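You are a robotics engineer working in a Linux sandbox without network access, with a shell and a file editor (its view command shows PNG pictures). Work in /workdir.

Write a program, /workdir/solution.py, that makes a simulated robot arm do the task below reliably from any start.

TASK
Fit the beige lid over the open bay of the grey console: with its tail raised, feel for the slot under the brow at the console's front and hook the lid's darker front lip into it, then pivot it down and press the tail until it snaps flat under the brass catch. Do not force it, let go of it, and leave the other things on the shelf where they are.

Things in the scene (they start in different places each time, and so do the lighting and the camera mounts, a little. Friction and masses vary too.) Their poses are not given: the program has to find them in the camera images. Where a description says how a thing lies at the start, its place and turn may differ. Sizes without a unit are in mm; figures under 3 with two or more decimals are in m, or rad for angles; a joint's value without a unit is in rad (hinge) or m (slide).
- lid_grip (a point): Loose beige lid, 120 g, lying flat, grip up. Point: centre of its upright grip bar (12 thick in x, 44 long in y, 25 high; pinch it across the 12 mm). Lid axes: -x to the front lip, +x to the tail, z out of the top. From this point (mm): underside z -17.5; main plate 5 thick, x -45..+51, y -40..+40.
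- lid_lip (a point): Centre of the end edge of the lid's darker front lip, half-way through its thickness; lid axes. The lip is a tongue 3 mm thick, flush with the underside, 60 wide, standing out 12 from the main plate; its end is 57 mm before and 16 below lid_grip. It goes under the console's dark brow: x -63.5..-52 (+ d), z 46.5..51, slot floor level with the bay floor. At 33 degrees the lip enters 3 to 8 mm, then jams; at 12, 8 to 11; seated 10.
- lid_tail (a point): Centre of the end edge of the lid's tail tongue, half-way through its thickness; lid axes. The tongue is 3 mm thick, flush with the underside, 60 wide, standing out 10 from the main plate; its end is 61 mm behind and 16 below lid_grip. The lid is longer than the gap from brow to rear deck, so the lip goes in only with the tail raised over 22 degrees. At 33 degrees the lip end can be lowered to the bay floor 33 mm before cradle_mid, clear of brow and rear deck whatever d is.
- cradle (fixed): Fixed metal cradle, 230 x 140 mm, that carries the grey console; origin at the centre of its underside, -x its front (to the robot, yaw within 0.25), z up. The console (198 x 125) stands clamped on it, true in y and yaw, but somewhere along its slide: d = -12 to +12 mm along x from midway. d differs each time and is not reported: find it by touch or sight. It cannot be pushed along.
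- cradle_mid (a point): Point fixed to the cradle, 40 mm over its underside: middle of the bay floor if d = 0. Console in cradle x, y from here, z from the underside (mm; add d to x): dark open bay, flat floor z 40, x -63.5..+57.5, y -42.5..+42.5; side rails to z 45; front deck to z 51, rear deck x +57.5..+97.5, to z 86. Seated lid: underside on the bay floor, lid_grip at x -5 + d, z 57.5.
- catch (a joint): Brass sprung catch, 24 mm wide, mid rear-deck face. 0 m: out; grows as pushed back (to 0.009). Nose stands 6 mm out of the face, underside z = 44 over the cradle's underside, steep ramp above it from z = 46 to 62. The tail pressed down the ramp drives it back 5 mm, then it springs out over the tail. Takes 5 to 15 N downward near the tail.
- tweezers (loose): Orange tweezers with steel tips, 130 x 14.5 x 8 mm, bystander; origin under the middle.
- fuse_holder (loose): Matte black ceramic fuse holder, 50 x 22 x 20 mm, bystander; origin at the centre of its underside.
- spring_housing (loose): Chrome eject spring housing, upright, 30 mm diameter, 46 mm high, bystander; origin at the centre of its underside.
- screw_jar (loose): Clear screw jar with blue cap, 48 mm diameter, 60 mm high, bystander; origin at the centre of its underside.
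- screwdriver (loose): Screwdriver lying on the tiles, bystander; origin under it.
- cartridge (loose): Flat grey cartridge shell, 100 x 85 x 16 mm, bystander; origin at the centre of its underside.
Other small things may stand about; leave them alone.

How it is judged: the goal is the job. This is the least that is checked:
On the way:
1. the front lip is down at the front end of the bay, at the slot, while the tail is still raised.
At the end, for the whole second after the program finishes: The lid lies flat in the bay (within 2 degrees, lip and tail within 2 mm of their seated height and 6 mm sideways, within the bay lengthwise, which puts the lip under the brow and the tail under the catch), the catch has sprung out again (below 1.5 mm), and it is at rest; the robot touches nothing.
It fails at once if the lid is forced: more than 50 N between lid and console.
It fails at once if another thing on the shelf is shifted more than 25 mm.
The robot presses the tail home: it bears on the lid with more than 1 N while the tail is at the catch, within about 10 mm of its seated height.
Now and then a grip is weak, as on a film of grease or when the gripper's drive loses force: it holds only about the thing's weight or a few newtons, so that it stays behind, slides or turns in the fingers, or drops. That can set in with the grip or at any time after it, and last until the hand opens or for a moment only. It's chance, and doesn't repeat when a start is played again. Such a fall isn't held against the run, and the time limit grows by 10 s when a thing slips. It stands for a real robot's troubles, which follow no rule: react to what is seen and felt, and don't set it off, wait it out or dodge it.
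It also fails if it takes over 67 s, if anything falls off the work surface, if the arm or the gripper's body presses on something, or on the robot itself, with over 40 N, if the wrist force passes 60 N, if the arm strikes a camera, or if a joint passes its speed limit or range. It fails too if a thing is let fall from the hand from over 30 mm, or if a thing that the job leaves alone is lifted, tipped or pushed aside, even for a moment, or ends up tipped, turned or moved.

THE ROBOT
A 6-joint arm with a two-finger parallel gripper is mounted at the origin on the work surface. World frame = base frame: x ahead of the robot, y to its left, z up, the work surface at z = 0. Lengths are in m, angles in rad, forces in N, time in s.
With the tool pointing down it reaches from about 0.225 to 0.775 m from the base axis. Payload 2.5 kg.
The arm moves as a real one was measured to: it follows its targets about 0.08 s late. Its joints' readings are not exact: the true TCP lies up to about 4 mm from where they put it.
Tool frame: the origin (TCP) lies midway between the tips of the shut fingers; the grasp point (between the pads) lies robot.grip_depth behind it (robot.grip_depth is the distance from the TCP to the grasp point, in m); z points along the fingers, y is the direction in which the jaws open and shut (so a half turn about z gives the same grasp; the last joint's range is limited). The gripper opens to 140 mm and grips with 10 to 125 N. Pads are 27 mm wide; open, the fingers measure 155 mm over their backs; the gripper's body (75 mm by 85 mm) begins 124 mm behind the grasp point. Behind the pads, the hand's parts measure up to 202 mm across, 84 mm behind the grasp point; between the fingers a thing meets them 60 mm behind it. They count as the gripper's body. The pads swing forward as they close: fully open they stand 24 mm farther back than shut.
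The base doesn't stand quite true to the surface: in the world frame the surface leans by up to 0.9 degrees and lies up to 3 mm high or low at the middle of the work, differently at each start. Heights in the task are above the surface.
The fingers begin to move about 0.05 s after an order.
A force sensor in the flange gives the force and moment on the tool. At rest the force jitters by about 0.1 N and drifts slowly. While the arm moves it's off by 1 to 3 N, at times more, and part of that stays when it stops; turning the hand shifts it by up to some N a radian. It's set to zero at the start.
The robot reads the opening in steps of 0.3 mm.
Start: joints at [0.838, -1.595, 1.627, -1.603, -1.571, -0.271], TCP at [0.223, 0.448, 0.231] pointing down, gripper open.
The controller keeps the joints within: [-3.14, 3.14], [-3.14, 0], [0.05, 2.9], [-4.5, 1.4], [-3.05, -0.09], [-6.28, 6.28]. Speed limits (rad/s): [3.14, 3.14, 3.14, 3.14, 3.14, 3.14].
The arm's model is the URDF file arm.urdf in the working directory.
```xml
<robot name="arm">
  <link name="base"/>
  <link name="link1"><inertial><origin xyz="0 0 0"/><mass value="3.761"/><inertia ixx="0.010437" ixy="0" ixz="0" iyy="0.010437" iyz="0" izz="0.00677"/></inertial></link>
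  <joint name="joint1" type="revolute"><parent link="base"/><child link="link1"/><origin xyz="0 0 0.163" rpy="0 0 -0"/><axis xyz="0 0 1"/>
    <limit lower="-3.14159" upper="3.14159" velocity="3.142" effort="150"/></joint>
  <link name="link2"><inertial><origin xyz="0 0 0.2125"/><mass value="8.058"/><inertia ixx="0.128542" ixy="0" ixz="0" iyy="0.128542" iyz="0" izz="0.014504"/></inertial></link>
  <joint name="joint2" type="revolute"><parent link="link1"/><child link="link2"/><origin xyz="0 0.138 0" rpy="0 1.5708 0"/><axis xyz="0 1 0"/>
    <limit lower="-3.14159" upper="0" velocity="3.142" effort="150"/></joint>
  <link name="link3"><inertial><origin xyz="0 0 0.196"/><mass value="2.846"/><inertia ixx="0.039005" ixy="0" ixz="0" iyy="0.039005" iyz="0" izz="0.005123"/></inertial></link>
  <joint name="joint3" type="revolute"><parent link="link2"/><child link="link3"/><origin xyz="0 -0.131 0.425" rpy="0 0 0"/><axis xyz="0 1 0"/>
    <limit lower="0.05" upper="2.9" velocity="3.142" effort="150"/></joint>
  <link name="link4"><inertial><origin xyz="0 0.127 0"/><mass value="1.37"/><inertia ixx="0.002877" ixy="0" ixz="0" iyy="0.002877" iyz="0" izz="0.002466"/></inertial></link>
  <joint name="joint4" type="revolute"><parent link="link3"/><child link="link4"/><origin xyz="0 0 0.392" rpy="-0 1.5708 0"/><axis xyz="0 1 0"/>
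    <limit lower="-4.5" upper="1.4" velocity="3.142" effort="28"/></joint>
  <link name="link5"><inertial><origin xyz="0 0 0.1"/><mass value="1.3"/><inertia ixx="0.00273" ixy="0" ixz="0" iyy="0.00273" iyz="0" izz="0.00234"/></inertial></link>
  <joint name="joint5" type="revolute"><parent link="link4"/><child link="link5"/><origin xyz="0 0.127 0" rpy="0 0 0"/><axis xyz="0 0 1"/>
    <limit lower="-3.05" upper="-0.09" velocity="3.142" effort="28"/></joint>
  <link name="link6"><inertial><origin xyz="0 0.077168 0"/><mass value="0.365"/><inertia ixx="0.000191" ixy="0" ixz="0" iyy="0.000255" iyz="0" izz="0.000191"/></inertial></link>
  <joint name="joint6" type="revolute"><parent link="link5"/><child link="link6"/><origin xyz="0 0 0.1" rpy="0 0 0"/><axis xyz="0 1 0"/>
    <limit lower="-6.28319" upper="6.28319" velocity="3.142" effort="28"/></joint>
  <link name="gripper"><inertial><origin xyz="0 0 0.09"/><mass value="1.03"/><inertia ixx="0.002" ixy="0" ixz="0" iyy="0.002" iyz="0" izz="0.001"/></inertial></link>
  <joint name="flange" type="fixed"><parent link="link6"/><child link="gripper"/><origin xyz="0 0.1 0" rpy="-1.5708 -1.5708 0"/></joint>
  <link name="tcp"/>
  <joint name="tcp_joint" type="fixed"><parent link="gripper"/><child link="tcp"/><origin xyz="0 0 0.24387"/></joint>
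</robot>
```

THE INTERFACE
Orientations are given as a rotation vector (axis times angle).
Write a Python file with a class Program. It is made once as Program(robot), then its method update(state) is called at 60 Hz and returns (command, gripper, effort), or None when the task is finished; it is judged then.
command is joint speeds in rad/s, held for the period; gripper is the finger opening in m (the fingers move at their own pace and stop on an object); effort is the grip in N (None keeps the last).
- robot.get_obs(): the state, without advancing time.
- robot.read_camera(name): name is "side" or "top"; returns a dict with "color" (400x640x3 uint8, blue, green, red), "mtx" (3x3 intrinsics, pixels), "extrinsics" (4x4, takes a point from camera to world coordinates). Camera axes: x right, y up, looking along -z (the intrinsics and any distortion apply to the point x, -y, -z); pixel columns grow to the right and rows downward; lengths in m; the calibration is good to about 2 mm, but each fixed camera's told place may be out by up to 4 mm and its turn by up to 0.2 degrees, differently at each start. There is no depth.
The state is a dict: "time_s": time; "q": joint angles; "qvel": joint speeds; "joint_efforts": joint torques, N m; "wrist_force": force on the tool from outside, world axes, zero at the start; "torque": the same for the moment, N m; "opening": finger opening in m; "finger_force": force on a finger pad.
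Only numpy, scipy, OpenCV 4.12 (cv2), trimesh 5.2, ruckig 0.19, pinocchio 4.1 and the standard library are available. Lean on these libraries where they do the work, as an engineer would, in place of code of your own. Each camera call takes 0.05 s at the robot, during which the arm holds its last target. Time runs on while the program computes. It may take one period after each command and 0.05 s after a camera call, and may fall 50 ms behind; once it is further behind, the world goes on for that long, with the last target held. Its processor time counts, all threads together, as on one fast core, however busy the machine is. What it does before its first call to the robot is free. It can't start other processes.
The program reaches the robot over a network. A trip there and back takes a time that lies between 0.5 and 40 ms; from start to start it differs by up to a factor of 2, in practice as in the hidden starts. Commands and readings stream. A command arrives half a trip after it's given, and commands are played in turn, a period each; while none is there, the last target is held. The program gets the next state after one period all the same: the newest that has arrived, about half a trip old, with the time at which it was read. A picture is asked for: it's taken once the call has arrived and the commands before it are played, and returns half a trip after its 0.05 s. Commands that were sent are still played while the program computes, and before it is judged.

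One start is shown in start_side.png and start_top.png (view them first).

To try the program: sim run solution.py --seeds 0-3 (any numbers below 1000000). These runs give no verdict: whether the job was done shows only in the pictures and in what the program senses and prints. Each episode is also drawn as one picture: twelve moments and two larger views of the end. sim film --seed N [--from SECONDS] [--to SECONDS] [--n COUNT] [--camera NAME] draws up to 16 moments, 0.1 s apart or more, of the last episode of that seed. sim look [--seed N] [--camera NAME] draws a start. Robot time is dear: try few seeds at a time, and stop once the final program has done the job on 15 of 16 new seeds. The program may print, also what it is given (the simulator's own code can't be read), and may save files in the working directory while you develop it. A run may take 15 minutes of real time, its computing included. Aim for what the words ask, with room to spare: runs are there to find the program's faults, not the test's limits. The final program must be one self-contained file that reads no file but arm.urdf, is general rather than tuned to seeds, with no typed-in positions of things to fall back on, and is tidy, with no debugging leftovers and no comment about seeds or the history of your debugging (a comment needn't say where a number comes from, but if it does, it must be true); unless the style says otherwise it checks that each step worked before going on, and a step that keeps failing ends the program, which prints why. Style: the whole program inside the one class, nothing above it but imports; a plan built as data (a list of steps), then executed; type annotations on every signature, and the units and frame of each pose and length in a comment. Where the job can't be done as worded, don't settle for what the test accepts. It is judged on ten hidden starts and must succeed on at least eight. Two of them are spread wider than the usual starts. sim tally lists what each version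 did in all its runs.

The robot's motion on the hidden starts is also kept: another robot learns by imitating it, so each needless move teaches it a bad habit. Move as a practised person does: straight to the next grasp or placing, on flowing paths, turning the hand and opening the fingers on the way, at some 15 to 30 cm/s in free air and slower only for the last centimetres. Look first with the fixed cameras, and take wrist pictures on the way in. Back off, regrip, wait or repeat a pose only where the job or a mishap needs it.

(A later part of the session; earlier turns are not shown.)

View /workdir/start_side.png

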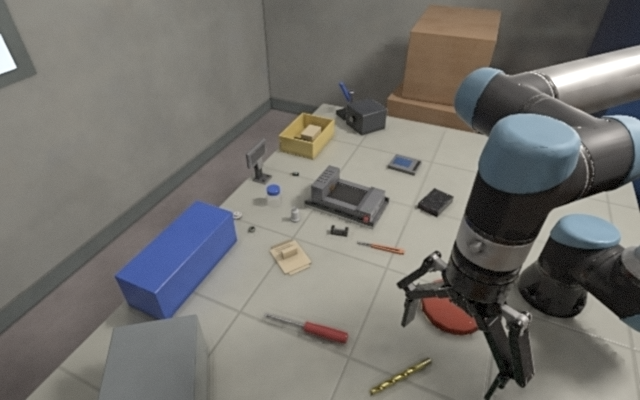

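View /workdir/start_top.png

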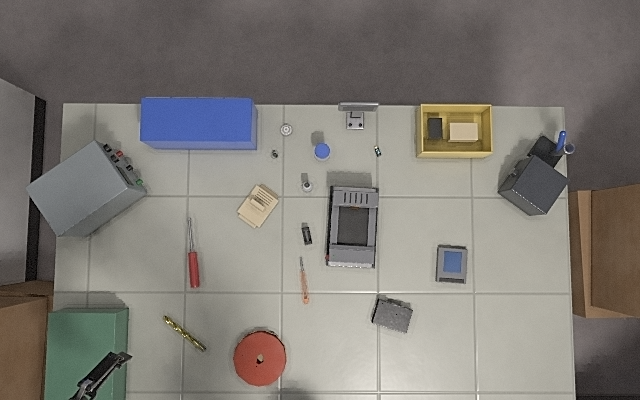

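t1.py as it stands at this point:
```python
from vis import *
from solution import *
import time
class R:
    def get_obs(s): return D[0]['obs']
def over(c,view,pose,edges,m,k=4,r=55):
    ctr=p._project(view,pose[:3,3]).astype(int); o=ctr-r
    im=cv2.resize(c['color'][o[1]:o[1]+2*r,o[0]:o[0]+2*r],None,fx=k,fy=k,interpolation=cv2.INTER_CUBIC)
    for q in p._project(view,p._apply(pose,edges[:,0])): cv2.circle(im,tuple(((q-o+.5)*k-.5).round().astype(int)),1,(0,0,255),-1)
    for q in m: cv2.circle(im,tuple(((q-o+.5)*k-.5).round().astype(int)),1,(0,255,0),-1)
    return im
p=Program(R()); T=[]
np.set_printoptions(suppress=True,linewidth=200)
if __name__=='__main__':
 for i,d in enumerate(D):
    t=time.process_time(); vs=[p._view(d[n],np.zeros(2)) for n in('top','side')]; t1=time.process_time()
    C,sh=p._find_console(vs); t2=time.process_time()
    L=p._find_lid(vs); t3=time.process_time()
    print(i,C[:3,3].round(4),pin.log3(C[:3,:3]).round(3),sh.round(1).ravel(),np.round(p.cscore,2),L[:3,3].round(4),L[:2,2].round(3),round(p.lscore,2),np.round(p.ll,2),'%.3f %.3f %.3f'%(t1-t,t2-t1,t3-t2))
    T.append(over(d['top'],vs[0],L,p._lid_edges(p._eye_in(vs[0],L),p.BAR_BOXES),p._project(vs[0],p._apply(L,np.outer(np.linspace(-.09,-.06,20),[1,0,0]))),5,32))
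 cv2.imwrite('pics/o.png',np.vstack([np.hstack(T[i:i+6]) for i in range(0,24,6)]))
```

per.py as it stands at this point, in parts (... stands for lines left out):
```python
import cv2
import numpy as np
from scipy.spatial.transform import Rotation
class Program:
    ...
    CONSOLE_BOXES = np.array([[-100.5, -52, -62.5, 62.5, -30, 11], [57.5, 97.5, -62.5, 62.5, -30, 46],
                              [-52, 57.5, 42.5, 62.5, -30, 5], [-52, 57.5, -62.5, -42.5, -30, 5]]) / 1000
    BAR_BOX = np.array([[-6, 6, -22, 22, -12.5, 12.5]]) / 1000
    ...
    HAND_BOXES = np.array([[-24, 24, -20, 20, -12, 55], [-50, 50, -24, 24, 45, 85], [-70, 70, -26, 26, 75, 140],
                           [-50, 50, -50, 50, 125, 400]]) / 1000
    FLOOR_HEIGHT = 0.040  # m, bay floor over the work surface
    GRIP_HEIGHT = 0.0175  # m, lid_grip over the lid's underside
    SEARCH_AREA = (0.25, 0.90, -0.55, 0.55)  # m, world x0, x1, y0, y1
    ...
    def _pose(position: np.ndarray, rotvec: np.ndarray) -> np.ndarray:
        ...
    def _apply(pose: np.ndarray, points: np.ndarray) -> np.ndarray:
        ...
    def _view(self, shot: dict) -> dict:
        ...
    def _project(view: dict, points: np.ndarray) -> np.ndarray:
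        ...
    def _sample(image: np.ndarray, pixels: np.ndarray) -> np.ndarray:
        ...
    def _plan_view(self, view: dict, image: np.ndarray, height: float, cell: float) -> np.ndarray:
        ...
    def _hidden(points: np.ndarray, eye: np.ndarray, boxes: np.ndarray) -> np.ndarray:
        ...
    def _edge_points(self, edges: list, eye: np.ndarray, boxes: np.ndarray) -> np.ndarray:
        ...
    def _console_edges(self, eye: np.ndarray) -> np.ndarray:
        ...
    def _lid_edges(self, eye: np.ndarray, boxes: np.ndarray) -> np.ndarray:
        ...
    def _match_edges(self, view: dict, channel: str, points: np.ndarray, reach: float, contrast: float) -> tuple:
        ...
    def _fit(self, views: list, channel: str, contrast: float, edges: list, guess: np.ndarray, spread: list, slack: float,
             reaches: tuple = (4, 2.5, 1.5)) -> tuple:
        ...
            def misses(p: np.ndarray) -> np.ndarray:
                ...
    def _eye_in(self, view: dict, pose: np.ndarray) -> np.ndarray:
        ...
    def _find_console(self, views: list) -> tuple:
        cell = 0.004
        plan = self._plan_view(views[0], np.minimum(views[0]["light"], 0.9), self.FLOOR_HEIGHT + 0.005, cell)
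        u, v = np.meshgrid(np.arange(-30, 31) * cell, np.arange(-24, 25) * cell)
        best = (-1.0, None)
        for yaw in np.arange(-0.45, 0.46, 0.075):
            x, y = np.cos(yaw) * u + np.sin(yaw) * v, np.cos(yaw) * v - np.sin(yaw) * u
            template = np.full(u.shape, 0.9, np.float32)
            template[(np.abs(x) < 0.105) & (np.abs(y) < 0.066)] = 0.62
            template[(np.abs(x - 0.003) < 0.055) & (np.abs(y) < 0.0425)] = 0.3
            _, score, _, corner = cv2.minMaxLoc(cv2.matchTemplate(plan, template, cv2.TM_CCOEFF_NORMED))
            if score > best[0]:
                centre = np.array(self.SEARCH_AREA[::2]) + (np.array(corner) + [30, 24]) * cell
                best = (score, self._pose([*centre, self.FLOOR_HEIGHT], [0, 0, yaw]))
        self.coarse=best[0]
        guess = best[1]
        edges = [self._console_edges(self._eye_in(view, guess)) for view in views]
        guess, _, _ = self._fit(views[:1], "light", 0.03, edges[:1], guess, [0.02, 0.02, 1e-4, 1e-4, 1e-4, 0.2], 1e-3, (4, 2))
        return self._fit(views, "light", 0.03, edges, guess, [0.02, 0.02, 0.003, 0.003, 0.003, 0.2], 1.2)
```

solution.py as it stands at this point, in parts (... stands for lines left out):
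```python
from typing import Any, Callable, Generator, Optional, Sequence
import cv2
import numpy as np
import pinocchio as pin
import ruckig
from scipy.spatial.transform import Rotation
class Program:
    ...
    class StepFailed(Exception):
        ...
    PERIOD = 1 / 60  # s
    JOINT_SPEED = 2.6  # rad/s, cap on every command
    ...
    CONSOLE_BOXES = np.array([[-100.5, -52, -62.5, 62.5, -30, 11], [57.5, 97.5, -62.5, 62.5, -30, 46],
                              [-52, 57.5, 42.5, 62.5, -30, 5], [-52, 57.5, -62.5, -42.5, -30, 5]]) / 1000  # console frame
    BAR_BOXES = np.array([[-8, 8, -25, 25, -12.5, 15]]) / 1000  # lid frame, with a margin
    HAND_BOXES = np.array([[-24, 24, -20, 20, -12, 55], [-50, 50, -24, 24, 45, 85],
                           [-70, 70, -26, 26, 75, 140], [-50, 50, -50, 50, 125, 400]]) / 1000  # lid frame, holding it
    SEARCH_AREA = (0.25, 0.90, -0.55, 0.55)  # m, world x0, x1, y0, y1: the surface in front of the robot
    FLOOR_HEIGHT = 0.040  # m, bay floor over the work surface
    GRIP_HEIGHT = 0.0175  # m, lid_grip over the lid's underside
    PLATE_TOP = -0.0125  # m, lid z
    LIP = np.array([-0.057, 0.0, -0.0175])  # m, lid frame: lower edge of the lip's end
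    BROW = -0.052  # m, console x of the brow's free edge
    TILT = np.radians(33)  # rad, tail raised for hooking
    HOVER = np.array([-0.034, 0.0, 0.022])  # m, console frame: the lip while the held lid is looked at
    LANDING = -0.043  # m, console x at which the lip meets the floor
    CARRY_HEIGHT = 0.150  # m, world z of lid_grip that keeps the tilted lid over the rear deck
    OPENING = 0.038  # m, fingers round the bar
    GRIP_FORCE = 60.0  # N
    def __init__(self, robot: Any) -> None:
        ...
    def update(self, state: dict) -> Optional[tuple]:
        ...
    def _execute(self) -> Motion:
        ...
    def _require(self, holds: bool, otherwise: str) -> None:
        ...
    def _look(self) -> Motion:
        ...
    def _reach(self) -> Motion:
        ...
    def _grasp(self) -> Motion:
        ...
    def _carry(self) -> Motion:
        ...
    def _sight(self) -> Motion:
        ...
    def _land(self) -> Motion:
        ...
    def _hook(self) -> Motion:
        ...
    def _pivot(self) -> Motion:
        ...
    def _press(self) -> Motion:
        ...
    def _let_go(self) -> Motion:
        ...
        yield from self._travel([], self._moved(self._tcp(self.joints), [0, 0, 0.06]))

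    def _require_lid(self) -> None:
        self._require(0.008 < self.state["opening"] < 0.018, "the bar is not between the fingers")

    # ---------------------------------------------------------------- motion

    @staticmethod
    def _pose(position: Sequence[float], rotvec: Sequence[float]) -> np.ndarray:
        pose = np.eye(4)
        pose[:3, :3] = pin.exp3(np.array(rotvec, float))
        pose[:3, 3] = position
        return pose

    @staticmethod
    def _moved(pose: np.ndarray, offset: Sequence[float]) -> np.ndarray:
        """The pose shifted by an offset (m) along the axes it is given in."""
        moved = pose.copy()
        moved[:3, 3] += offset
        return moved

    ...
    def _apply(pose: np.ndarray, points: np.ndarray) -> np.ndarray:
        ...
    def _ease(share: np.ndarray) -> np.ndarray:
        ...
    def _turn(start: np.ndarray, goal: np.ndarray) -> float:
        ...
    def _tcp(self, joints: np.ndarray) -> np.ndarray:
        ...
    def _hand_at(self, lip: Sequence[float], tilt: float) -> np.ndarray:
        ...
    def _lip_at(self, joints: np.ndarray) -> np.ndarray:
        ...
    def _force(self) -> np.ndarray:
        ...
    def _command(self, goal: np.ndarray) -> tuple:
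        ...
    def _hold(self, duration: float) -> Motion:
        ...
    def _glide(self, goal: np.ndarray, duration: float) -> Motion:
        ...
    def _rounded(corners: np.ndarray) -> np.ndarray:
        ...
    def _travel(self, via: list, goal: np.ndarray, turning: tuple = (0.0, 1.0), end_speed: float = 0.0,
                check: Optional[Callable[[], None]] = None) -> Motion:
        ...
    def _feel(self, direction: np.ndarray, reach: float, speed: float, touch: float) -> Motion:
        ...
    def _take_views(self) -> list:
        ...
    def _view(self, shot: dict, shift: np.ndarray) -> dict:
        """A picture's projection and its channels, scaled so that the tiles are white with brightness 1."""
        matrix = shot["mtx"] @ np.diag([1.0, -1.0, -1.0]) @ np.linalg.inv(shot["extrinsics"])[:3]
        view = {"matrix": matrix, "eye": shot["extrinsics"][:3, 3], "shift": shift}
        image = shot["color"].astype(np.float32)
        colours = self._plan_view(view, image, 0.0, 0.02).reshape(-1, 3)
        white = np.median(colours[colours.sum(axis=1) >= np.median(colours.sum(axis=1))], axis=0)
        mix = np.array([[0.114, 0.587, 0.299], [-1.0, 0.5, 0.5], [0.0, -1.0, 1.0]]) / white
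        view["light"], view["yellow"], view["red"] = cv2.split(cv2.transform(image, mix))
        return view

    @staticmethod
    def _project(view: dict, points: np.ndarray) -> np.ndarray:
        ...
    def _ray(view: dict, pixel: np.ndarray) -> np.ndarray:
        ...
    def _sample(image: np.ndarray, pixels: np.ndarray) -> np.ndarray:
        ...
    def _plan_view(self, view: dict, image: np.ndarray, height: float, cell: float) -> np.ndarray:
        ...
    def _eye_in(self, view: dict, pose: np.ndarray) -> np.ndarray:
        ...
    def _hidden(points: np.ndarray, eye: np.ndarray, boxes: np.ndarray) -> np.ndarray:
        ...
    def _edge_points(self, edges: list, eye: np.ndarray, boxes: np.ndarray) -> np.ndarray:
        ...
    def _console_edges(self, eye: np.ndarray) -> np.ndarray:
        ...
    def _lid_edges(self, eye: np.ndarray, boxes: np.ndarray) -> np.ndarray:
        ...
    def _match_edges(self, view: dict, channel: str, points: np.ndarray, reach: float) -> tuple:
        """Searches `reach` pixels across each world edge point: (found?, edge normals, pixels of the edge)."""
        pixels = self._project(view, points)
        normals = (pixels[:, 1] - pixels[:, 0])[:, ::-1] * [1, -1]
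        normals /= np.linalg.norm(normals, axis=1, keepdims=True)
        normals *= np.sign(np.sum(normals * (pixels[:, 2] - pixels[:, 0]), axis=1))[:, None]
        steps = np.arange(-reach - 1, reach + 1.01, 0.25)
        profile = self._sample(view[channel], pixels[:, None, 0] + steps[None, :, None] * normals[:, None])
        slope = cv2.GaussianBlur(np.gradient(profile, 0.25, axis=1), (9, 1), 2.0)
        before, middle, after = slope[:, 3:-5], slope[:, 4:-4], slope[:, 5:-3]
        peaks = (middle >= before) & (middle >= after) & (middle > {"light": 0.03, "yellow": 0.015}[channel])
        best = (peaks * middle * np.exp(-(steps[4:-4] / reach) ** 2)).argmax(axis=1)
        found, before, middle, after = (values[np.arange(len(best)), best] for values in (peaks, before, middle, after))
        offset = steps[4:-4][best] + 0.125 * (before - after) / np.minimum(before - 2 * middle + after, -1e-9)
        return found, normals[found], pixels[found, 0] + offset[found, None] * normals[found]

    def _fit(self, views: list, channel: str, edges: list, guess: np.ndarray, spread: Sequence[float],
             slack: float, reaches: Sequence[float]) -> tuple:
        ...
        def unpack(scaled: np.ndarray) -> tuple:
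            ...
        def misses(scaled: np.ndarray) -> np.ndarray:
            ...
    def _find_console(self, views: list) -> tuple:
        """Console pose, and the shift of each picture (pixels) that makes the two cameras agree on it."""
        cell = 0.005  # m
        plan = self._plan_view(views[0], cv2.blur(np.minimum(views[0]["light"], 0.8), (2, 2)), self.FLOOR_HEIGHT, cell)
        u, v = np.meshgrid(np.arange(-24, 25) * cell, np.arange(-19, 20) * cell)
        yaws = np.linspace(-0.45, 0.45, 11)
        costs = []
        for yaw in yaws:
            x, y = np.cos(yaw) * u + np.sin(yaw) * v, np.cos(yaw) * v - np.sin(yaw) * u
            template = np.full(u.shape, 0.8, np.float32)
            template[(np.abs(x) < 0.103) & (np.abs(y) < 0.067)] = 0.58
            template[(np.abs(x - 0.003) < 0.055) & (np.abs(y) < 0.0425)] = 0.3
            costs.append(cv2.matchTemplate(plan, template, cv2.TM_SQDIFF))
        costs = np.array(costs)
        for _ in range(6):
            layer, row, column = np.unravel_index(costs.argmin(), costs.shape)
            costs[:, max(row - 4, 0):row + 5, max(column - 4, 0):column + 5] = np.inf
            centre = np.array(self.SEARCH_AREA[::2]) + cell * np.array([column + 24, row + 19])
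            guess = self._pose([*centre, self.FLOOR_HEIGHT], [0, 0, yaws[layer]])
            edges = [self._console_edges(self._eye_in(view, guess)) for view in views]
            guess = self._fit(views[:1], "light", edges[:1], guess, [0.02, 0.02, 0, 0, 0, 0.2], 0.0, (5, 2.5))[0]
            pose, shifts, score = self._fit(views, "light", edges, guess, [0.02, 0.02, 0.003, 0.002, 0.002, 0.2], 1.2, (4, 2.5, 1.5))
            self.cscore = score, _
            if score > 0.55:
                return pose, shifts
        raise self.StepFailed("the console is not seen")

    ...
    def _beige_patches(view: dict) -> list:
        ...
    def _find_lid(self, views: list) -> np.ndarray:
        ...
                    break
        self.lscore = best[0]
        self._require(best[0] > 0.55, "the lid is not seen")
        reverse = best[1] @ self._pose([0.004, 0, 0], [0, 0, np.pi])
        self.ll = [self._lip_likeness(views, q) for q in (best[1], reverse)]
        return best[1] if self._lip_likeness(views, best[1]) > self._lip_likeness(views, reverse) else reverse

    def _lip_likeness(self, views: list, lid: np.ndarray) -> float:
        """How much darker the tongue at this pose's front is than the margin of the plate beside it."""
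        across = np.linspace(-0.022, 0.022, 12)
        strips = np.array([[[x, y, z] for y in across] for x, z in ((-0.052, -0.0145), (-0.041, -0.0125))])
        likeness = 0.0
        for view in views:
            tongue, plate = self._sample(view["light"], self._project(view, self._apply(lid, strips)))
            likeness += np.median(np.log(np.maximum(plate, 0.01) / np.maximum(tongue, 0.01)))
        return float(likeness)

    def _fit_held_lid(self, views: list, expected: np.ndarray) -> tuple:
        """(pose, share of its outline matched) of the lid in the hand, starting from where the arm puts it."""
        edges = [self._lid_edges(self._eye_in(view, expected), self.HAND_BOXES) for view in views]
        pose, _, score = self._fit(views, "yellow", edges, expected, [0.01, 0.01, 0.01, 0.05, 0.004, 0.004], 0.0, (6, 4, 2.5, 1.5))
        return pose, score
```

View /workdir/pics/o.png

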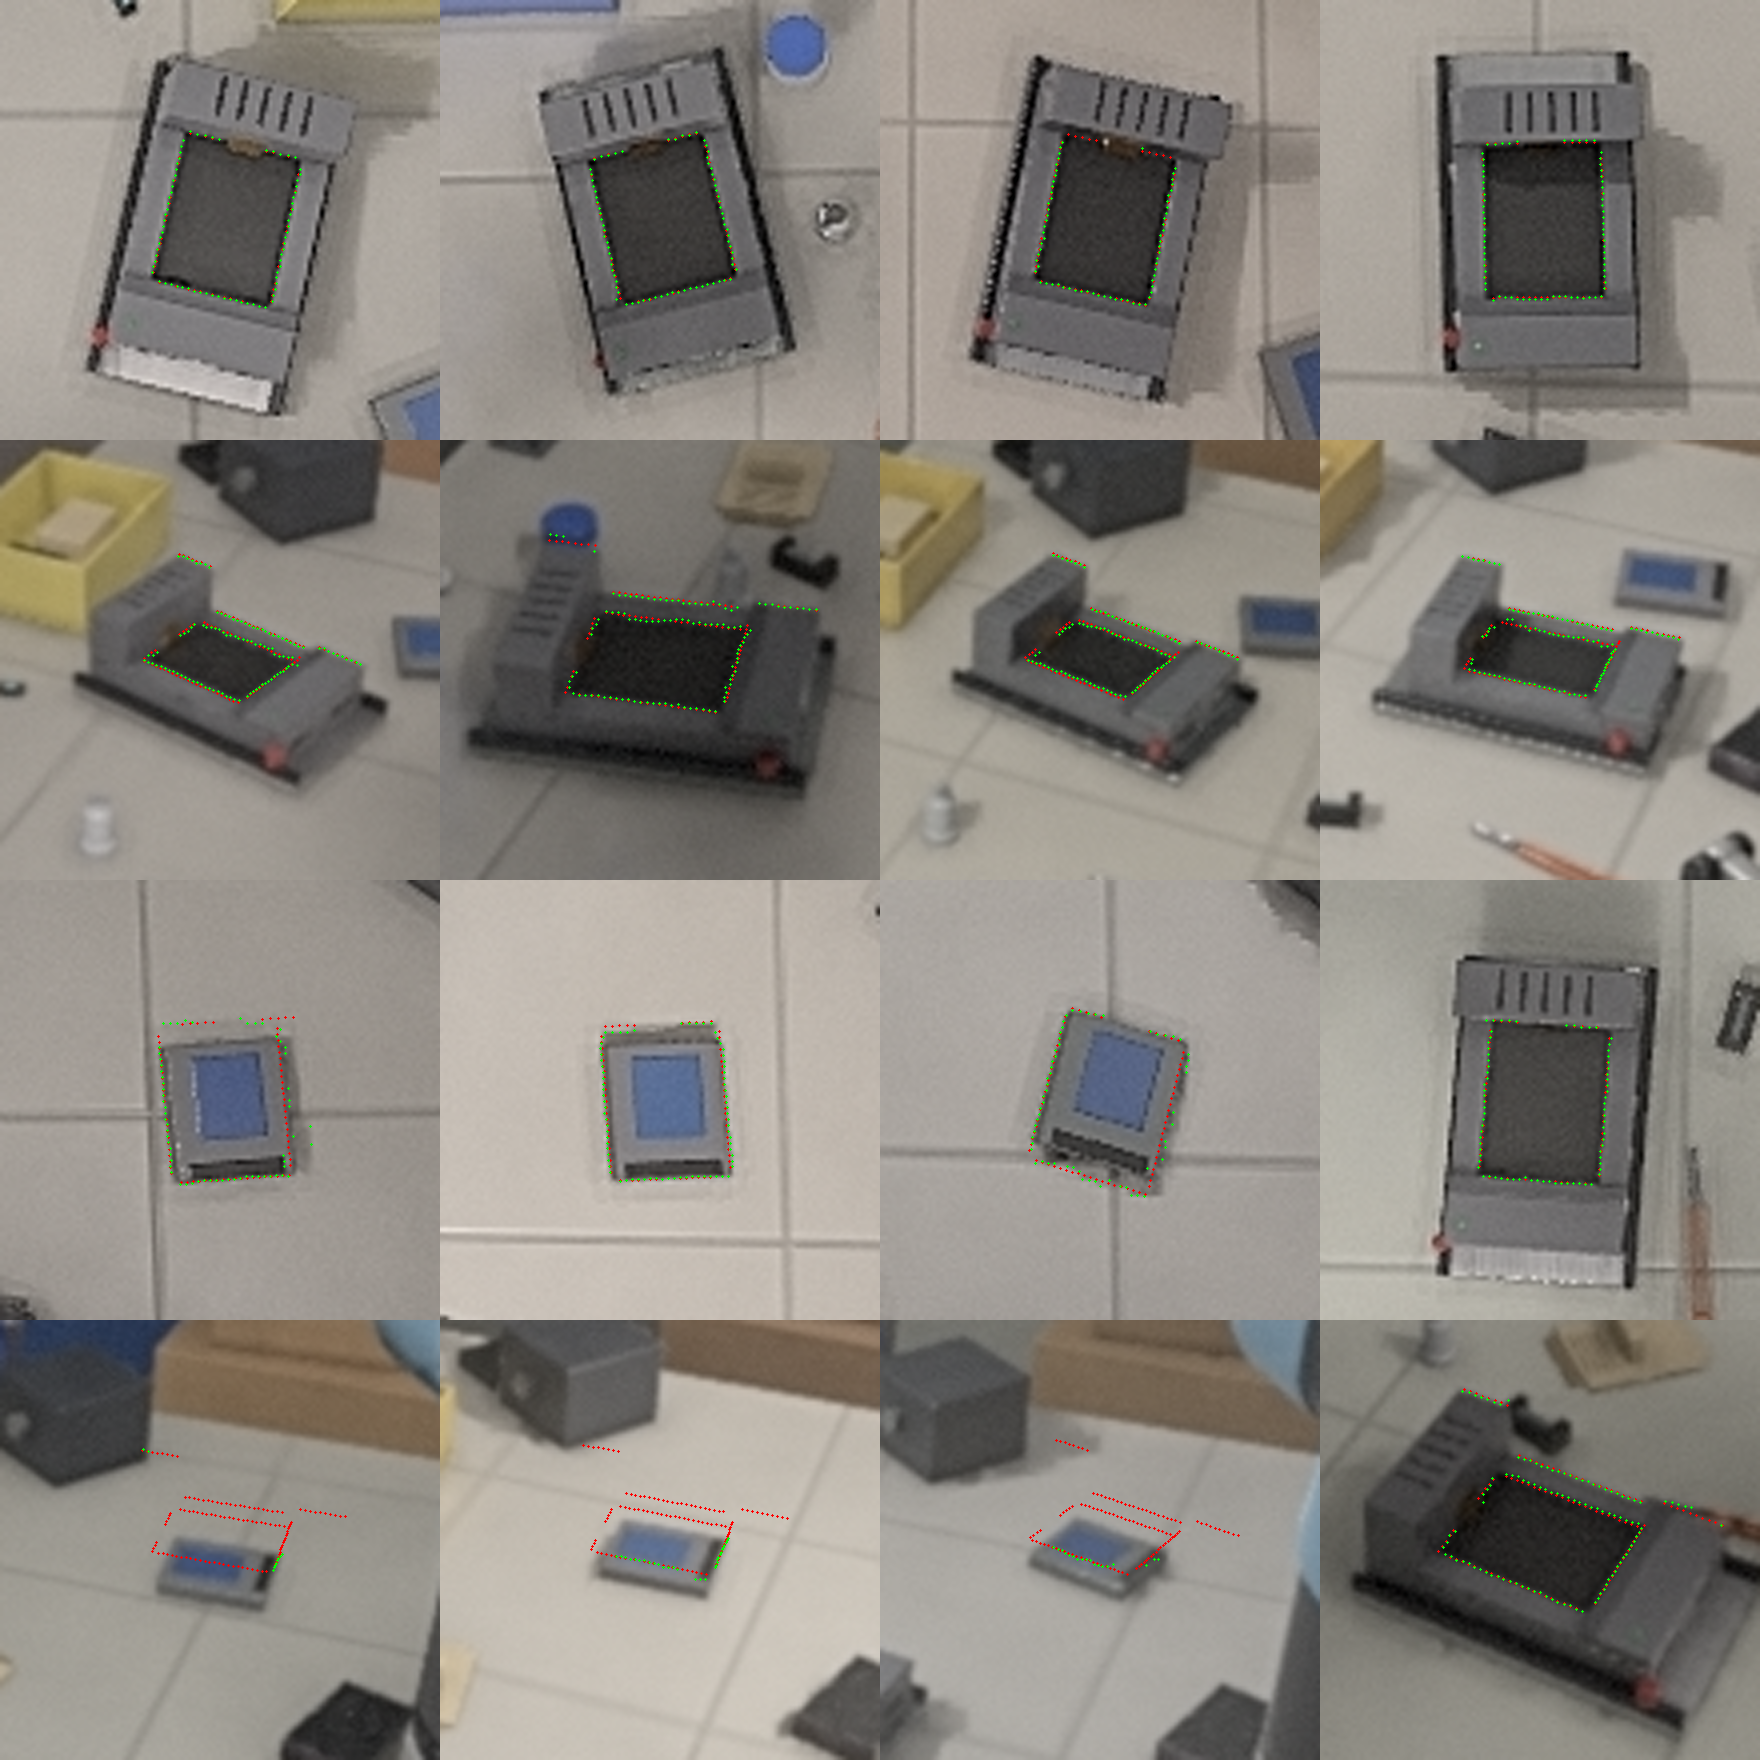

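```bash
cd /workdir; cat > t2.py <<'E'
from t1 import *
T=[]
for i,d in enumerate(D):
    vs=[p._view(d[n],np.zeros(2)) for n in('top','side')]
    L=p._find_lid(vs)
    edges=[p._lid_edges(p._eye_in(v,L),p.BAR_BOXES) for v in vs]
    L,sh,sc=p._fit(vs,'yellow',edges,L,[.02,.02,.005,.02,.02,.3],.7,(3,2,1.5))
    out=[]
    for v,s,e,(f,n,px) in zip(vs,sh,*p.dbg):
        P=e[f,0]; r=np.sum((p._project(v,p._apply(L,P))+s-px)*n,1)
        out.append([np.median(r[m]) if m.any() else np.nan for m in (P[:,0]<-.05,P[:,0]>.06,P[:,1]<-.039,P[:,1]>.039)]+[f.mean()])
    print(i,np.round(out,2).ravel(),round(sc,2),np.round(p.ll,2))
    T.append(p._plan_view(vs[0],vs[0]['light'],.04,.004))
cv2.imwrite('pics/o.png',np.clip(np.vstack([np.hstack(T[i:i+12]) for i in (0,12)])*220,0,255).astype(np.uint8))
E
python3 t2.py
```

View /workdir/pics/o.png

```text
0 [ 0.55  0.33 -0.07 -0.11  0.95  0.21  0.04  0.48  0.07  0.98] 0.73 [0.07 0.49]
1 [ 0.28  0.39 -0.26 -0.2   0.95 -0.02 -0.05  0.52  0.02  1.  ] 0.74 [0.06 0.63]
2 [ 0.37  0.44  0.02 -0.    0.92  0.1   0.04  0.02  0.55  0.95] 0.8 [0.09 0.53]
3 [ 0.43  0.71 -0.19 -0.05  0.95  0.1   0.19  0.78  0.01  0.94] 0.77 [0.25 0.02]
4 [ 0.48  0.3  -0.07 -0.29  1.   -0.01  0.06  0.06  0.07  1.  ] 0.86 [0.17 0.01]
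5 [ 0.33  0.34 -0.05  0.01  0.98  0.02 -0.06  0.89  0.05  1.  ] 0.85 [0.01 0.47]
6 [ 0.08  0.01  0.29  0.16  0.98  0.    0.12 -0.02 -0.03  1.  ] 0.81 [0.07 0.44]
7 [ 0.04  0.07  0.07  0.04  0.95 -0.05 -0.04  0.16  0.4   1.  ] 0.88 [0.56 0.04]
8 [-0.15 -0.68 -0.05 -0.02  0.97 -0.24 -0.55 -0.02 -0.28  1.  ] 0.79 [0.44 0.01]
9 [ 0.18  0.89  0.09  0.05  0.97  0.04  0.03 -0.07  0.07  1.  ] 0.81 [0.28 0.12]
10 [ 0.43  0.27 -0.03 -0.11  0.98 -0.17 -0.13  0.09  0.2   1.  ] 0.92 [0.05 0.36]
11 [ 0.47  0.63 -0.12 -0.3   1.    0.12  0.03 -0.1  -0.02  0.98] 0.79 [0.01 0.45]
12 [ 0.01  0.01 -0.07 -0.19  0.94  0.03 -0.03  0.19  0.28  0.97] 0.82 [0.33 0.09]
13 [ 0.06  0.62 -0.07 -0.11  0.83  0.18 -0.08  0.15  0.2   1.  ] 0.8 [0.42 0.12]
14 [ 0.52  0.3   0.01  0.06  0.97  0.03  0.24  0.01 -0.06  0.98] 0.92 [0.3  0.07]
15 [ 0.56  0.45  0.21  0.2   0.94 -0.01  0.1   0.28  0.37  0.95] 0.84 [0.19 0.09]
16 [ 0.32  0.66 -0.15 -0.16  1.    0.2   0.03  0.12  0.1   1.  ] 0.87 [0.45 0.11]
17 [ 0.25  0.31  0.02 -0.04  0.98  0.02 -0.04  0.11  0.5   0.98] 0.9 [0.07 0.51]
18 [ 0.54  0.4   0.02  0.1   1.   -0.09 -0.07  0.19  1.19  1.  ] 0.87 [0.07 0.41]
19 [ 0.18  0.5  -0.28 -0.2   0.98  0.11  0.12  0.26  0.07  1.  ] 0.93 [0.04 0.54]
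20 [ 0.31  0.42  0.02 -0.    0.98 -0.07 -0.1   0.09  0.08  1.  ] 0.91 [0.34 0.1 ]
21 [ 0.33  0.26  0.16  0.41  1.   -0.03 -0.07  0.15  0.05  0.94] 0.88 [0.09 0.47]
22 [1.08 0.24 0.06 0.06 1.   0.06 0.12 0.16 0.05 0.91] 0.81 [0.23 0.05]
23 [0.18 0.64 0.04 0.   0.97 0.09 0.03 0.07 0.43 1.  ] 0.87 [0.02 0.58]
```

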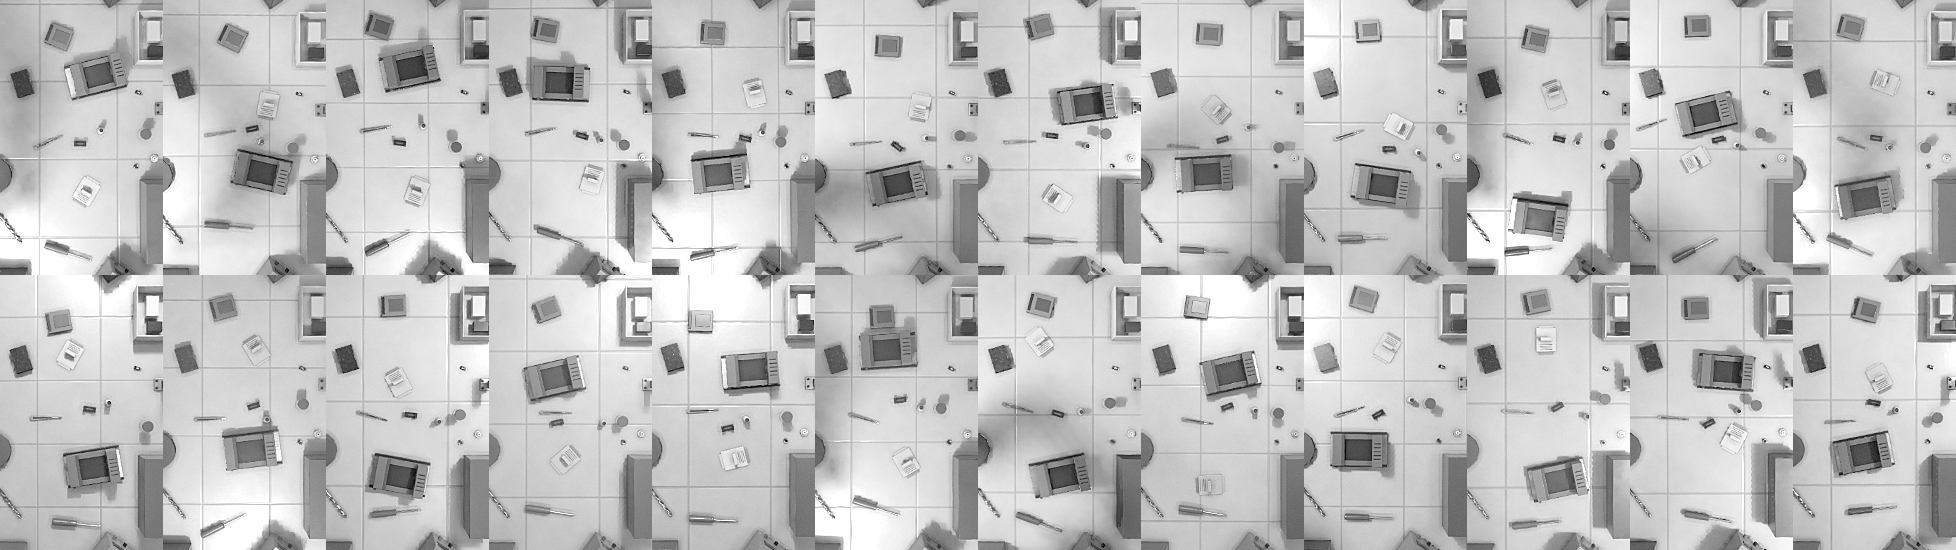

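```bash
cd /workdir; python3 - <<'E'
s=open('solution.py').read()
a=s.index("        plan = self._plan_view(views[0], cv2.blur"); b=s.index("            centre = np.array(self.SEARCH_AREA[::2])")
s=s[:a]+'''        plan = self._plan_view(views[0], np.log(cv2.blur(views[0]["light"], (2, 2)) + 0.1), self.FLOOR_HEIGHT, cell)
        u, v = np.meshgrid(np.arange(-24, 25) * cell, np.arange(-19, 20) * cell)
        yaws = np.linspace(-0.45, 0.45, 11)
        contrasts = []  # high where a dark bay lies in a grey body on lighter tiles
        for yaw in yaws:
            x, y = np.abs(np.cos(yaw) * u + np.sin(yaw) * v), np.abs(np.cos(yaw) * v - np.sin(yaw) * u)
            bay, body, near = ((x < length) & (y < width) for length, width in ((0.055, 0.0425), (0.1, 0.065), (0.1, 0.09)))
            inside, rim, outside = (np.float32(zone / zone.sum()) for zone in (bay, body & ~bay, near & ~body))
            contrasts.append(np.prod([np.maximum(cv2.matchTemplate(plan, kernel, cv2.TM_CCORR), 0)
                                      for kernel in (rim - inside, outside - rim)], axis=0))
        contrasts = np.array(contrasts)
        for _ in range(8):
            layer, row, column = np.unravel_index(contrasts.argmax(), contrasts.shape)
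            contrasts[:, max(row - 2, 0):row + 3, max(column - 2, 0):column + 3] = 0
'''+s[b:]
s=s.replace("+ cell * np.array([column + 24, row + 19])","+ cell * np.array([column + 24, row + 19]) - [0.003, 0]")
a=s.index("        mix = np.array([[0.114"); b=s.index("        return view\n")
s=s[:a]+'''        mix = np.array([[0.114, 0.587, 0.299], [-1.0, 0.5, 0.5], [0.0, -1.0, 1.0]])
        light, yellow, red = cv2.split(cv2.transform(image, mix / (mix[0] @ white)))
        tint = mix @ white / (mix[0] @ white)
        soft = cv2.GaussianBlur(light, (0, 0), 1.4)  # the cameras give colour less sharply than brightness
        view.update(light=light, yellow=cv2.GaussianBlur(yellow, (0, 0), 0.7) - tint[1] * soft, red=red - tint[2] * soft)
'''+s[b:]
s=s.replace('"yellow": 0.015','"yellow": 0.012')
open('solution.py','w').write(s)
E
python3 t1.py; cat >> t2.py <<'E'
for i,d in enumerate(D):
    vs=[p._view(d[n],np.zeros(2)) for n in('top','side')]
    L=p._find_lid(vs)
    X,Y=np.meshgrid(np.arange(-.07,.0745,.0005),np.arange(-.05,.05,.0005))
    T[i]=p._sample(vs[0]['light'],p._project(vs[0],p._apply(L,np.dstack([X,Y,X*0-.013]))))
cv2.imwrite('pics/o2.png',np.clip(np.vstack([np.hstack(T[i:i+6]) for i in range(0,24,6)])*200,0,255).astype(np.uint8))
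E
python3 t2.py
```

View /workdir/pics/o2.png

```text
0 [ 0.6299 -0.2482  0.0402] [ 0.001  0.    -0.247] [-0.2  1.1 -1.3  0.2] [0.79 2.  ] [0.591  0.2219 0.0196] [ 0. -0.] 0.95 [0.09 0.53] 0.042 0.089 0.110
0 [-0.08  0.01  0.12  0.42  1.   -0.04 -0.12  0.23  0.05  1.  ] 0.96 [0.09 0.53]
1 [-0.23 -0.25  0.21  0.14  1.   -0.09 -0.05 -0.13  0.05  1.  ] 0.98 [0.05 0.67]
2 [ 0.02  0.08  0.55  0.36  1.   -0.02 -0.09  0.19  0.27  1.  ] 0.9 [0.09 0.56]
3 [ 0.02 -0.04  0.34  0.4   1.   -0.03  0.05  0.18  0.1   1.  ] 1.0 [0.35 0.03]
4 [-0.13 -0.1   0.19  0.18  1.   -0.11 -0.08  0.2   0.02  1.  ] 0.98 [0.27 0.02]
5 [-0.14 -0.12  0.18  0.3   1.   -0.07 -0.04  0.11  0.06  1.  ] 0.99 [0.01 0.47]
6 [-0.03 -0.03  0.11  0.07  1.   -0.01  0.05  0.02 -0.05  1.  ] 1.0 [0.01 0.44]
7 [-0.1  -0.06  0.27  0.19  1.   -0.04 -0.19  0.03  0.    1.  ] 0.98 [0.54 0.03]
8 [ 0.03  0.01  0.39  0.27  1.   -0.02  0.11  0.13  0.11  1.  ] 0.96 [ 0.38 -0.04]
9 [ 0.05  0.1   0.36  0.22  1.   -0.05  0.04 -0.01  0.03  1.  ] 0.99 [0.29 0.12]
10 [ 0.04 -0.17  0.23  0.05  1.   -0.26  0.   -0.09  0.03  1.  ] 0.99 [0.05 0.34]
11 [ 0.06  0.07  0.32  0.26  1.    0.02 -0.06 -0.13 -0.01  1.  ] 0.94 [0.02 0.52]
12 [-0.13 -0.14  0.14  0.22  1.   -0.21 -0.09  0.12  0.1   0.91] 0.91 [0.36 0.1 ]
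13 [-0.19  0.06  0.25  0.15  1.    0.09 -0.28 -0.18  0.06  1.  ] 0.99 [0.39 0.15]
14 [ 0.03 -0.04  0.32  0.38  1.   -0.06  0.08  0.08  0.02  1.  ] 0.97 [0.46 0.09]
15 [ 0.06 -0.02  0.36  0.42  1.   -0.09  0.01  0.25  0.54  1.  ] 0.93 [0.24 0.08]
16 [-0.23 -0.12  0.13  0.16  1.   -0.02 -0.15  0.13  0.08  1.  ] 1.0 [0.48 0.15]
17 [-0.16 -0.06  0.15  0.1   1.   -0.16 -0.4   0.01  0.08  1.  ] 0.99 [0.07 0.56]
18 [-0.03 -0.01  0.23  0.26  1.   -0.14 -0.13  0.1   0.15  1.  ] 0.99 [0.09 0.5 ]
19 [-0.02 -0.02  0.02  0.09  1.   -0.07 -0.09  0.08  0.03  1.  ] 0.99 [0.03 0.51]
20 [-0.05  0.03  0.16  0.24  1.    0.01 -0.06  0.02 -0.11  1.  ] 0.95 [0.38 0.13]
21 [-0.03 -0.06  0.2   0.73  1.   -0.04  0.15  0.24  0.13  1.  ] 0.89 [0.06 0.47]
22 [ 0.01  0.03  0.43  0.33  1.   -0.01  0.08  0.26  0.16  1.  ] 0.95 [0.33 0.04]
23 [ 0.05  0.07  0.19  0.19  1.    0.02 -0.08  0.    0.09  1.  ] 1.0 [0.02 0.56]
Traceback (most recent call last):
  File "/workdir/t1.py", line 17, in <module>
    C,sh=p._find_console(vs); t2=time.process_time()
         ~~~~~~~~~~~~~~~^^^^
  File "/workdir/solution.py", line 454, in _find_console
    raise self.StepFailed("the console is not seen")
solution.Program.StepFailed: the console is not seen
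```

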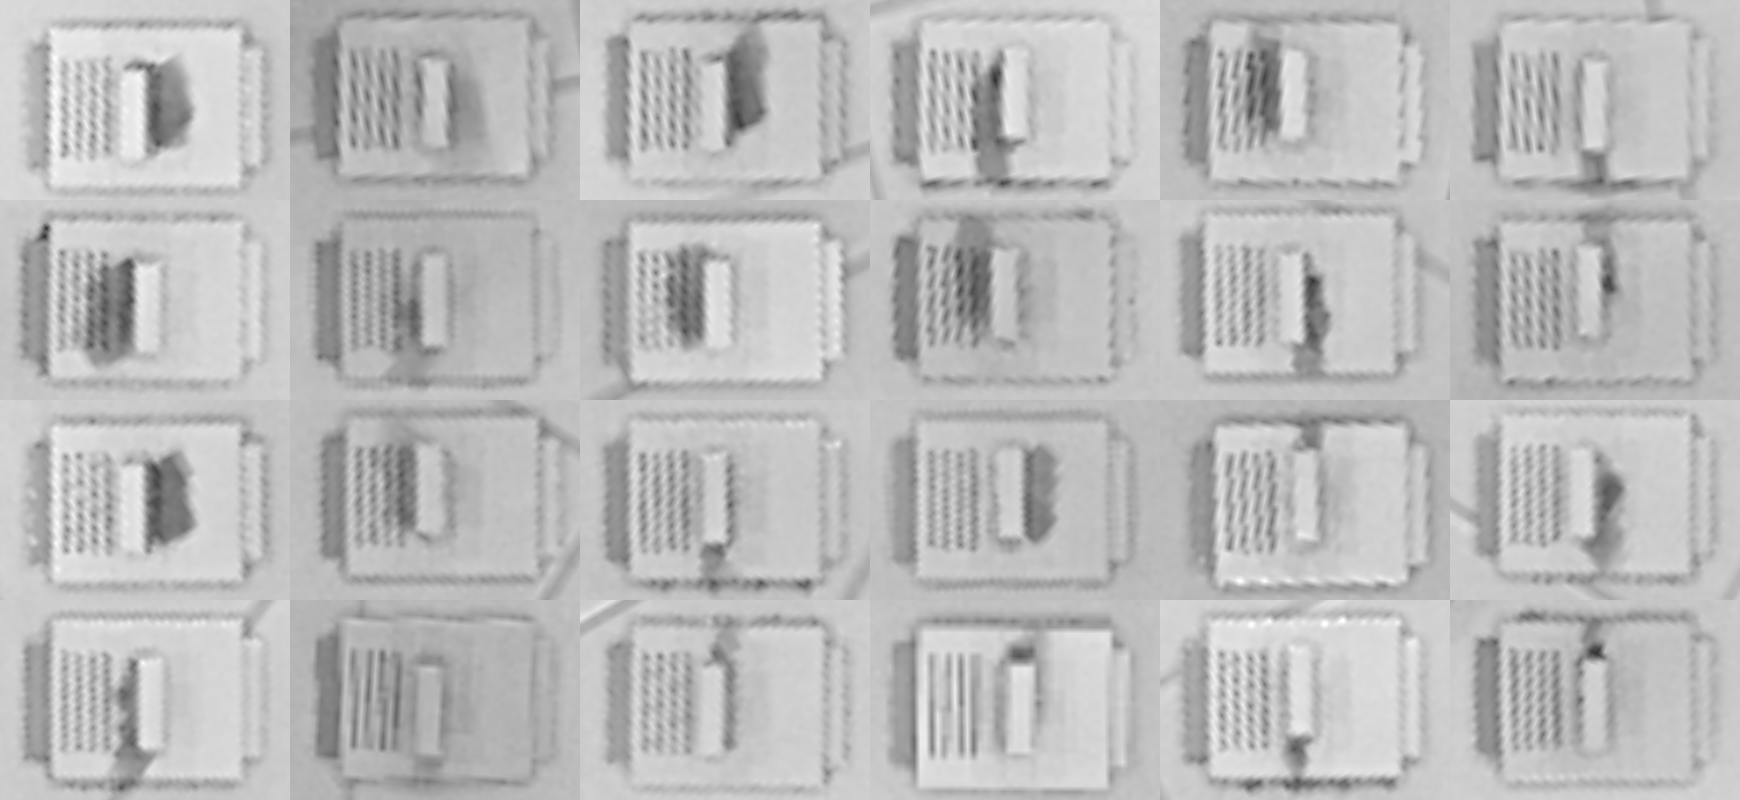

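```bash
cd /workdir; python3 - <<'E'
s=open('solution.py').read()
a=s.index("        contrasts = []  # high"); b=s.index("    @staticmethod\n    def _beige_patches")
s=s[:a]+'''        contrasts = []  # high where a dark bay lies in a grey body on lighter tiles
        for yaw in yaws:
            x, y = np.abs(np.cos(yaw) * u + np.sin(yaw) * v), np.abs(np.cos(yaw) * v - np.sin(yaw) * u)
            out = np.maximum(x - 0.055, y - 0.0425)  # m outside the bay's opening
            zones = ((-0.012 < out) & (out < 0), (0 < out) & (out < 0.015), (0.034 < out) & (x < 0.08) & (y < 0.095))
            bay, rim, tiles = (np.float32(zone / zone.sum()) for zone in zones)
            inner, outer = (cv2.matchTemplate(plan, kernel, cv2.TM_CCORR) for kernel in (rim - bay, tiles - rim))
            contrasts.append(inner * np.clip(outer, 0, 0.12))
        contrasts = np.array(contrasts)
        best = (0.0, None, None)
        for _ in range(6):
            layer, row, column = np.unravel_index(contrasts.argmax(), contrasts.shape)
            contrasts[:, max(row - 1, 0):row + 2, max(column - 1, 0):column + 2] = 0
            centre = np.array(self.SEARCH_AREA[::2]) + cell * np.array([column + 24, row + 19]) - [0.003, 0]
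            guess = self._pose([*centre, self.FLOOR_HEIGHT], [0, 0, yaws[layer]])
            edges = [self._console_edges(self._eye_in(view, guess)) for view in views]
            bay_edges = edges[0][edges[0][:, 0, 0] < 0.06]
            guess = self._fit(views[:1], "light", [bay_edges], guess, [0.02, 0.02, 0, 0, 0, 0.2], 0.0, (4, 2))[0]
            pose, shifts, score = self._fit(views, "light", edges, guess, [0.02, 0.02, 0.003, 0.002, 0.002, 0.2], 1.2, (4, 2.5, 1.5))
            self.cscore = score, _
            if score > best[0]:
                best = (score, pose, shifts)
            if score > 0.8:
                break
        self._require(best[0] > 0.55, "the console is not seen")
        return best[1:]

'''+s[b:]
s=s.replace("self.FLOOR_HEIGHT, cell)","self.FLOOR_HEIGHT + 0.005, cell)")
a=s.index("    def _lip_likeness"); b=s.index("    def _fit_held_lid")
s=s[:a]+'''    def _lip_likeness(self, views: list, lid: np.ndarray) -> float:
        """How much this pose's front end looks like the lip's: a darker tongue, and ribs on the plate behind it."""
        across = np.linspace(-0.022, 0.022, 12)
        points = np.array([[[x, y, -0.013] for y in across] for x in (-0.052, *np.arange(-0.040, -0.021, 0.003))])
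        likeness = 0.0
        for view in views:
            shade = np.log(np.maximum(self._sample(view["light"], self._project(view, self._apply(lid, points))), 0.01))
            likeness += np.percentile(shade[1:], 85) - np.median(shade[0]) + 2 * np.median(np.abs(np.diff(shade[1:], axis=0)))
        return float(likeness)

'''+s[b:]
open('solution.py','w').write(s)
E
python3 t1.py
```

```text
0 [ 0.6376 -0.2516  0.0395] [ 0.001  0.    -0.248] [-0.3 -0.5  0.4  1. ] [0.95 0.  ] [0.591  0.2219 0.0196] [ 0. -0.] 0.95 [0.16 0.82] 0.027 0.031 0.078
1 [0.6426 0.1356 0.0412] [0.    0.    0.222] [-0.7  0.7 -0.3 -0.6] [0.83 0.  ] [ 0.673  -0.1339  0.0205] [ 0. -0.] 0.97 [0.09 1.06] 0.030 0.033 0.065
2 [ 0.5872 -0.2789  0.038 ] [ 0.001  0.    -0.217] [ 0.   0.5 -0.6  1. ] [0.89 0.  ] [0.6138 0.2226 0.0183] [-0. -0.] 0.86 [0.14 0.9 ] 0.018 0.033 0.095
3 [ 0.5272 -0.2204  0.039 ] [ 0.    -0.     0.031] [-0.  -0.2  0.1  0.8] [0.95 0.  ] [0.6652 0.1728 0.017 ] [-0.  0.] 0.98 [0.84 0.07] 0.017 0.039 0.079
4 [0.5119 0.1448 0.0399] [ 0.001  0.    -0.115] [-0.6  0.2 -0.2  0.7] [0.95 0.  ] [ 0.6626 -0.1857  0.014 ] [-0. -0.] 0.98 [0.9  0.04] 0.020 0.035 0.087
5 [0.5777 0.1821 0.0403] [ 0.     0.    -0.206] [-1.  -0.2  0.5 -0.2] [0.87 0.  ] [ 0.6714 -0.1258  0.0199] [-0. -0.] 1.0 [0.09 0.77] 0.016 0.035 0.075
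6 [ 0.6857 -0.1344  0.0393] [ 0.001  0.    -0.145] [-0.1  0.4 -0.5  0.5] [0.92 0.  ] [0.5664 0.2494 0.0178] [-0. -0.] 0.99 [0.03 0.76] 0.015 0.030 0.065
7 [0.5123 0.143  0.0412] [ 0.     0.    -0.061] [-0.4  0.5 -0.3 -0.3] [0.88 0.  ] [ 0.5508 -0.1137  0.0195] [-0.  0.] 0.96 [0.91 0.07] 0.015 0.031 0.064
8 [0.5635 0.1881 0.0405] [0.    0.    0.147] [-0.4 -0.2  0.3  0. ] [0.87 0.  ] [ 0.631  -0.0457  0.0193] [-0.  0.] 0.94 [ 0.61 -0.01] 0.014 0.031 0.062
9 [0.5349 0.3281 0.0375] [0.    0.001 0.141] [ 0.5 -0.8  0.3  1.5] [0.85 1.  ] [ 0.5957 -0.1789  0.0121] [-0. -0.] 0.98 [0.79 0.14] 0.017 0.044 0.063
10 [ 0.5485 -0.0955  0.0398] [ 0.     0.    -0.233] [ 0.1  1.2 -1.3  0.1] [0.91 0.  ] [0.5116 0.0929 0.017 ] [ 0. -0.] 0.98 [0.1  0.91] 0.013 0.029 0.063
11 [0.5359 0.2427 0.0398] [ 0.     0.    -0.173] [ 0.1 -0.4  0.2  0.7] [0.89 0.  ] [ 0.6165 -0.2285  0.0137] [0. 0.] 0.94 [0.06 0.86] 0.015 0.034 0.080
12 [0.6203 0.2182 0.0404] [ 0.    -0.    -0.151] [-0.3  0.2 -0.1 -0.1] [0.82 0.  ] [ 0.5314 -0.241   0.0219] [ 0. -0.] 0.92 [0.71 0.23] 0.014 0.033 0.061
13 [0.593  0.1487 0.0416] [ 0.     0.    -0.118] [-1.2 -1.   1.1 -0.1] [0.83 0.  ] [ 0.6188 -0.2607  0.0183] [-0. -0.] 0.98 [0.95 0.2 ] 0.015 0.029 0.069
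14 [0.548  0.2544 0.0407] [-0.    -0.     0.188] [ 0.1  0.5 -0.4 -0.1] [0.82 0.  ] [ 0.5363 -0.1263  0.0203] [-0.  0.] 0.97 [0.83 0.13] 0.016 0.029 0.070
15 [ 0.5122 -0.1414  0.0389] [ 0.   -0.   -0.23] [ 0.1 -0.4  0.2  1.3] [0.84 0.  ] [0.5553 0.1925 0.0165] [ 0. -0.] 0.92 [0.67 0.14] 0.015 0.038 0.065
16 [ 0.6494 -0.1718  0.0412] [ 0.     0.    -0.071] [-0.2  1.  -1.  -0.6] [0.82 0.  ] [0.5841 0.1882 0.0197] [0. 0.] 0.98 [0.94 0.17] 0.014 0.031 0.062
17 [ 0.5349 -0.2532  0.0409] [ 0.001  0.    -0.073] [-0.8  0.8 -0.5 -0.8] [0.85 0.  ] [0.6179 0.2039 0.0257] [-0. -0.] 0.96 [0.1  0.88] 0.013 0.030 0.103
18 [0.5857 0.2533 0.0391] [ 0.    -0.    -0.211] [-0.1 -0.1  0.   0.6] [0.98 0.  ] [ 0.4954 -0.2908  0.0139] [-0. -0.] 0.95 [0.12 0.84] 0.016 0.029 0.062
19 [ 0.6016 -0.1601  0.0392] [ 0.    -0.    -0.218] [-0.1 -0.  -0.   0.6] [0.39 5.  ] [0.5222 0.2974 0.0173] [-0.  0.] 0.99 [0.06 0.87] 0.017 0.100 0.063
20 [0.4656 0.1483 0.0391] [-0.    -0.     0.017] [ 0.2  0.7 -0.6  0.1] [0.88 0.  ] [ 0.5862 -0.2704  0.0202] [ 0. -0.] 0.96 [0.72 0.17] 0.013 0.031 0.066
21 [0.6137 0.2684 0.0407] [ 0.     0.    -0.202] [-0.9 -1.5  1.3  0.4] [0.86 0.  ] [ 0.5607 -0.3     0.0189] [ 0. -0.] 0.89 [0.19 1.17] 0.013 0.029 0.066
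22 [ 0.634  -0.1638  0.0396] [0.    0.    0.074] [ 0.1  0.1 -0.1  0.4] [0.88 0.  ] [0.6689 0.1041 0.0155] [-0. -0.] 0.96 [0.81 0.07] 0.016 0.029 0.068
23 [0.534  0.1625 0.0405] [ 0.     0.    -0.193] [-0.  -0.2  0.1  0.2] [0.84 0.  ] [ 0.5961 -0.1409  0.02  ] [-0. -0.] 0.99 [0.05 0.95] 0.015 0.037 0.071
```

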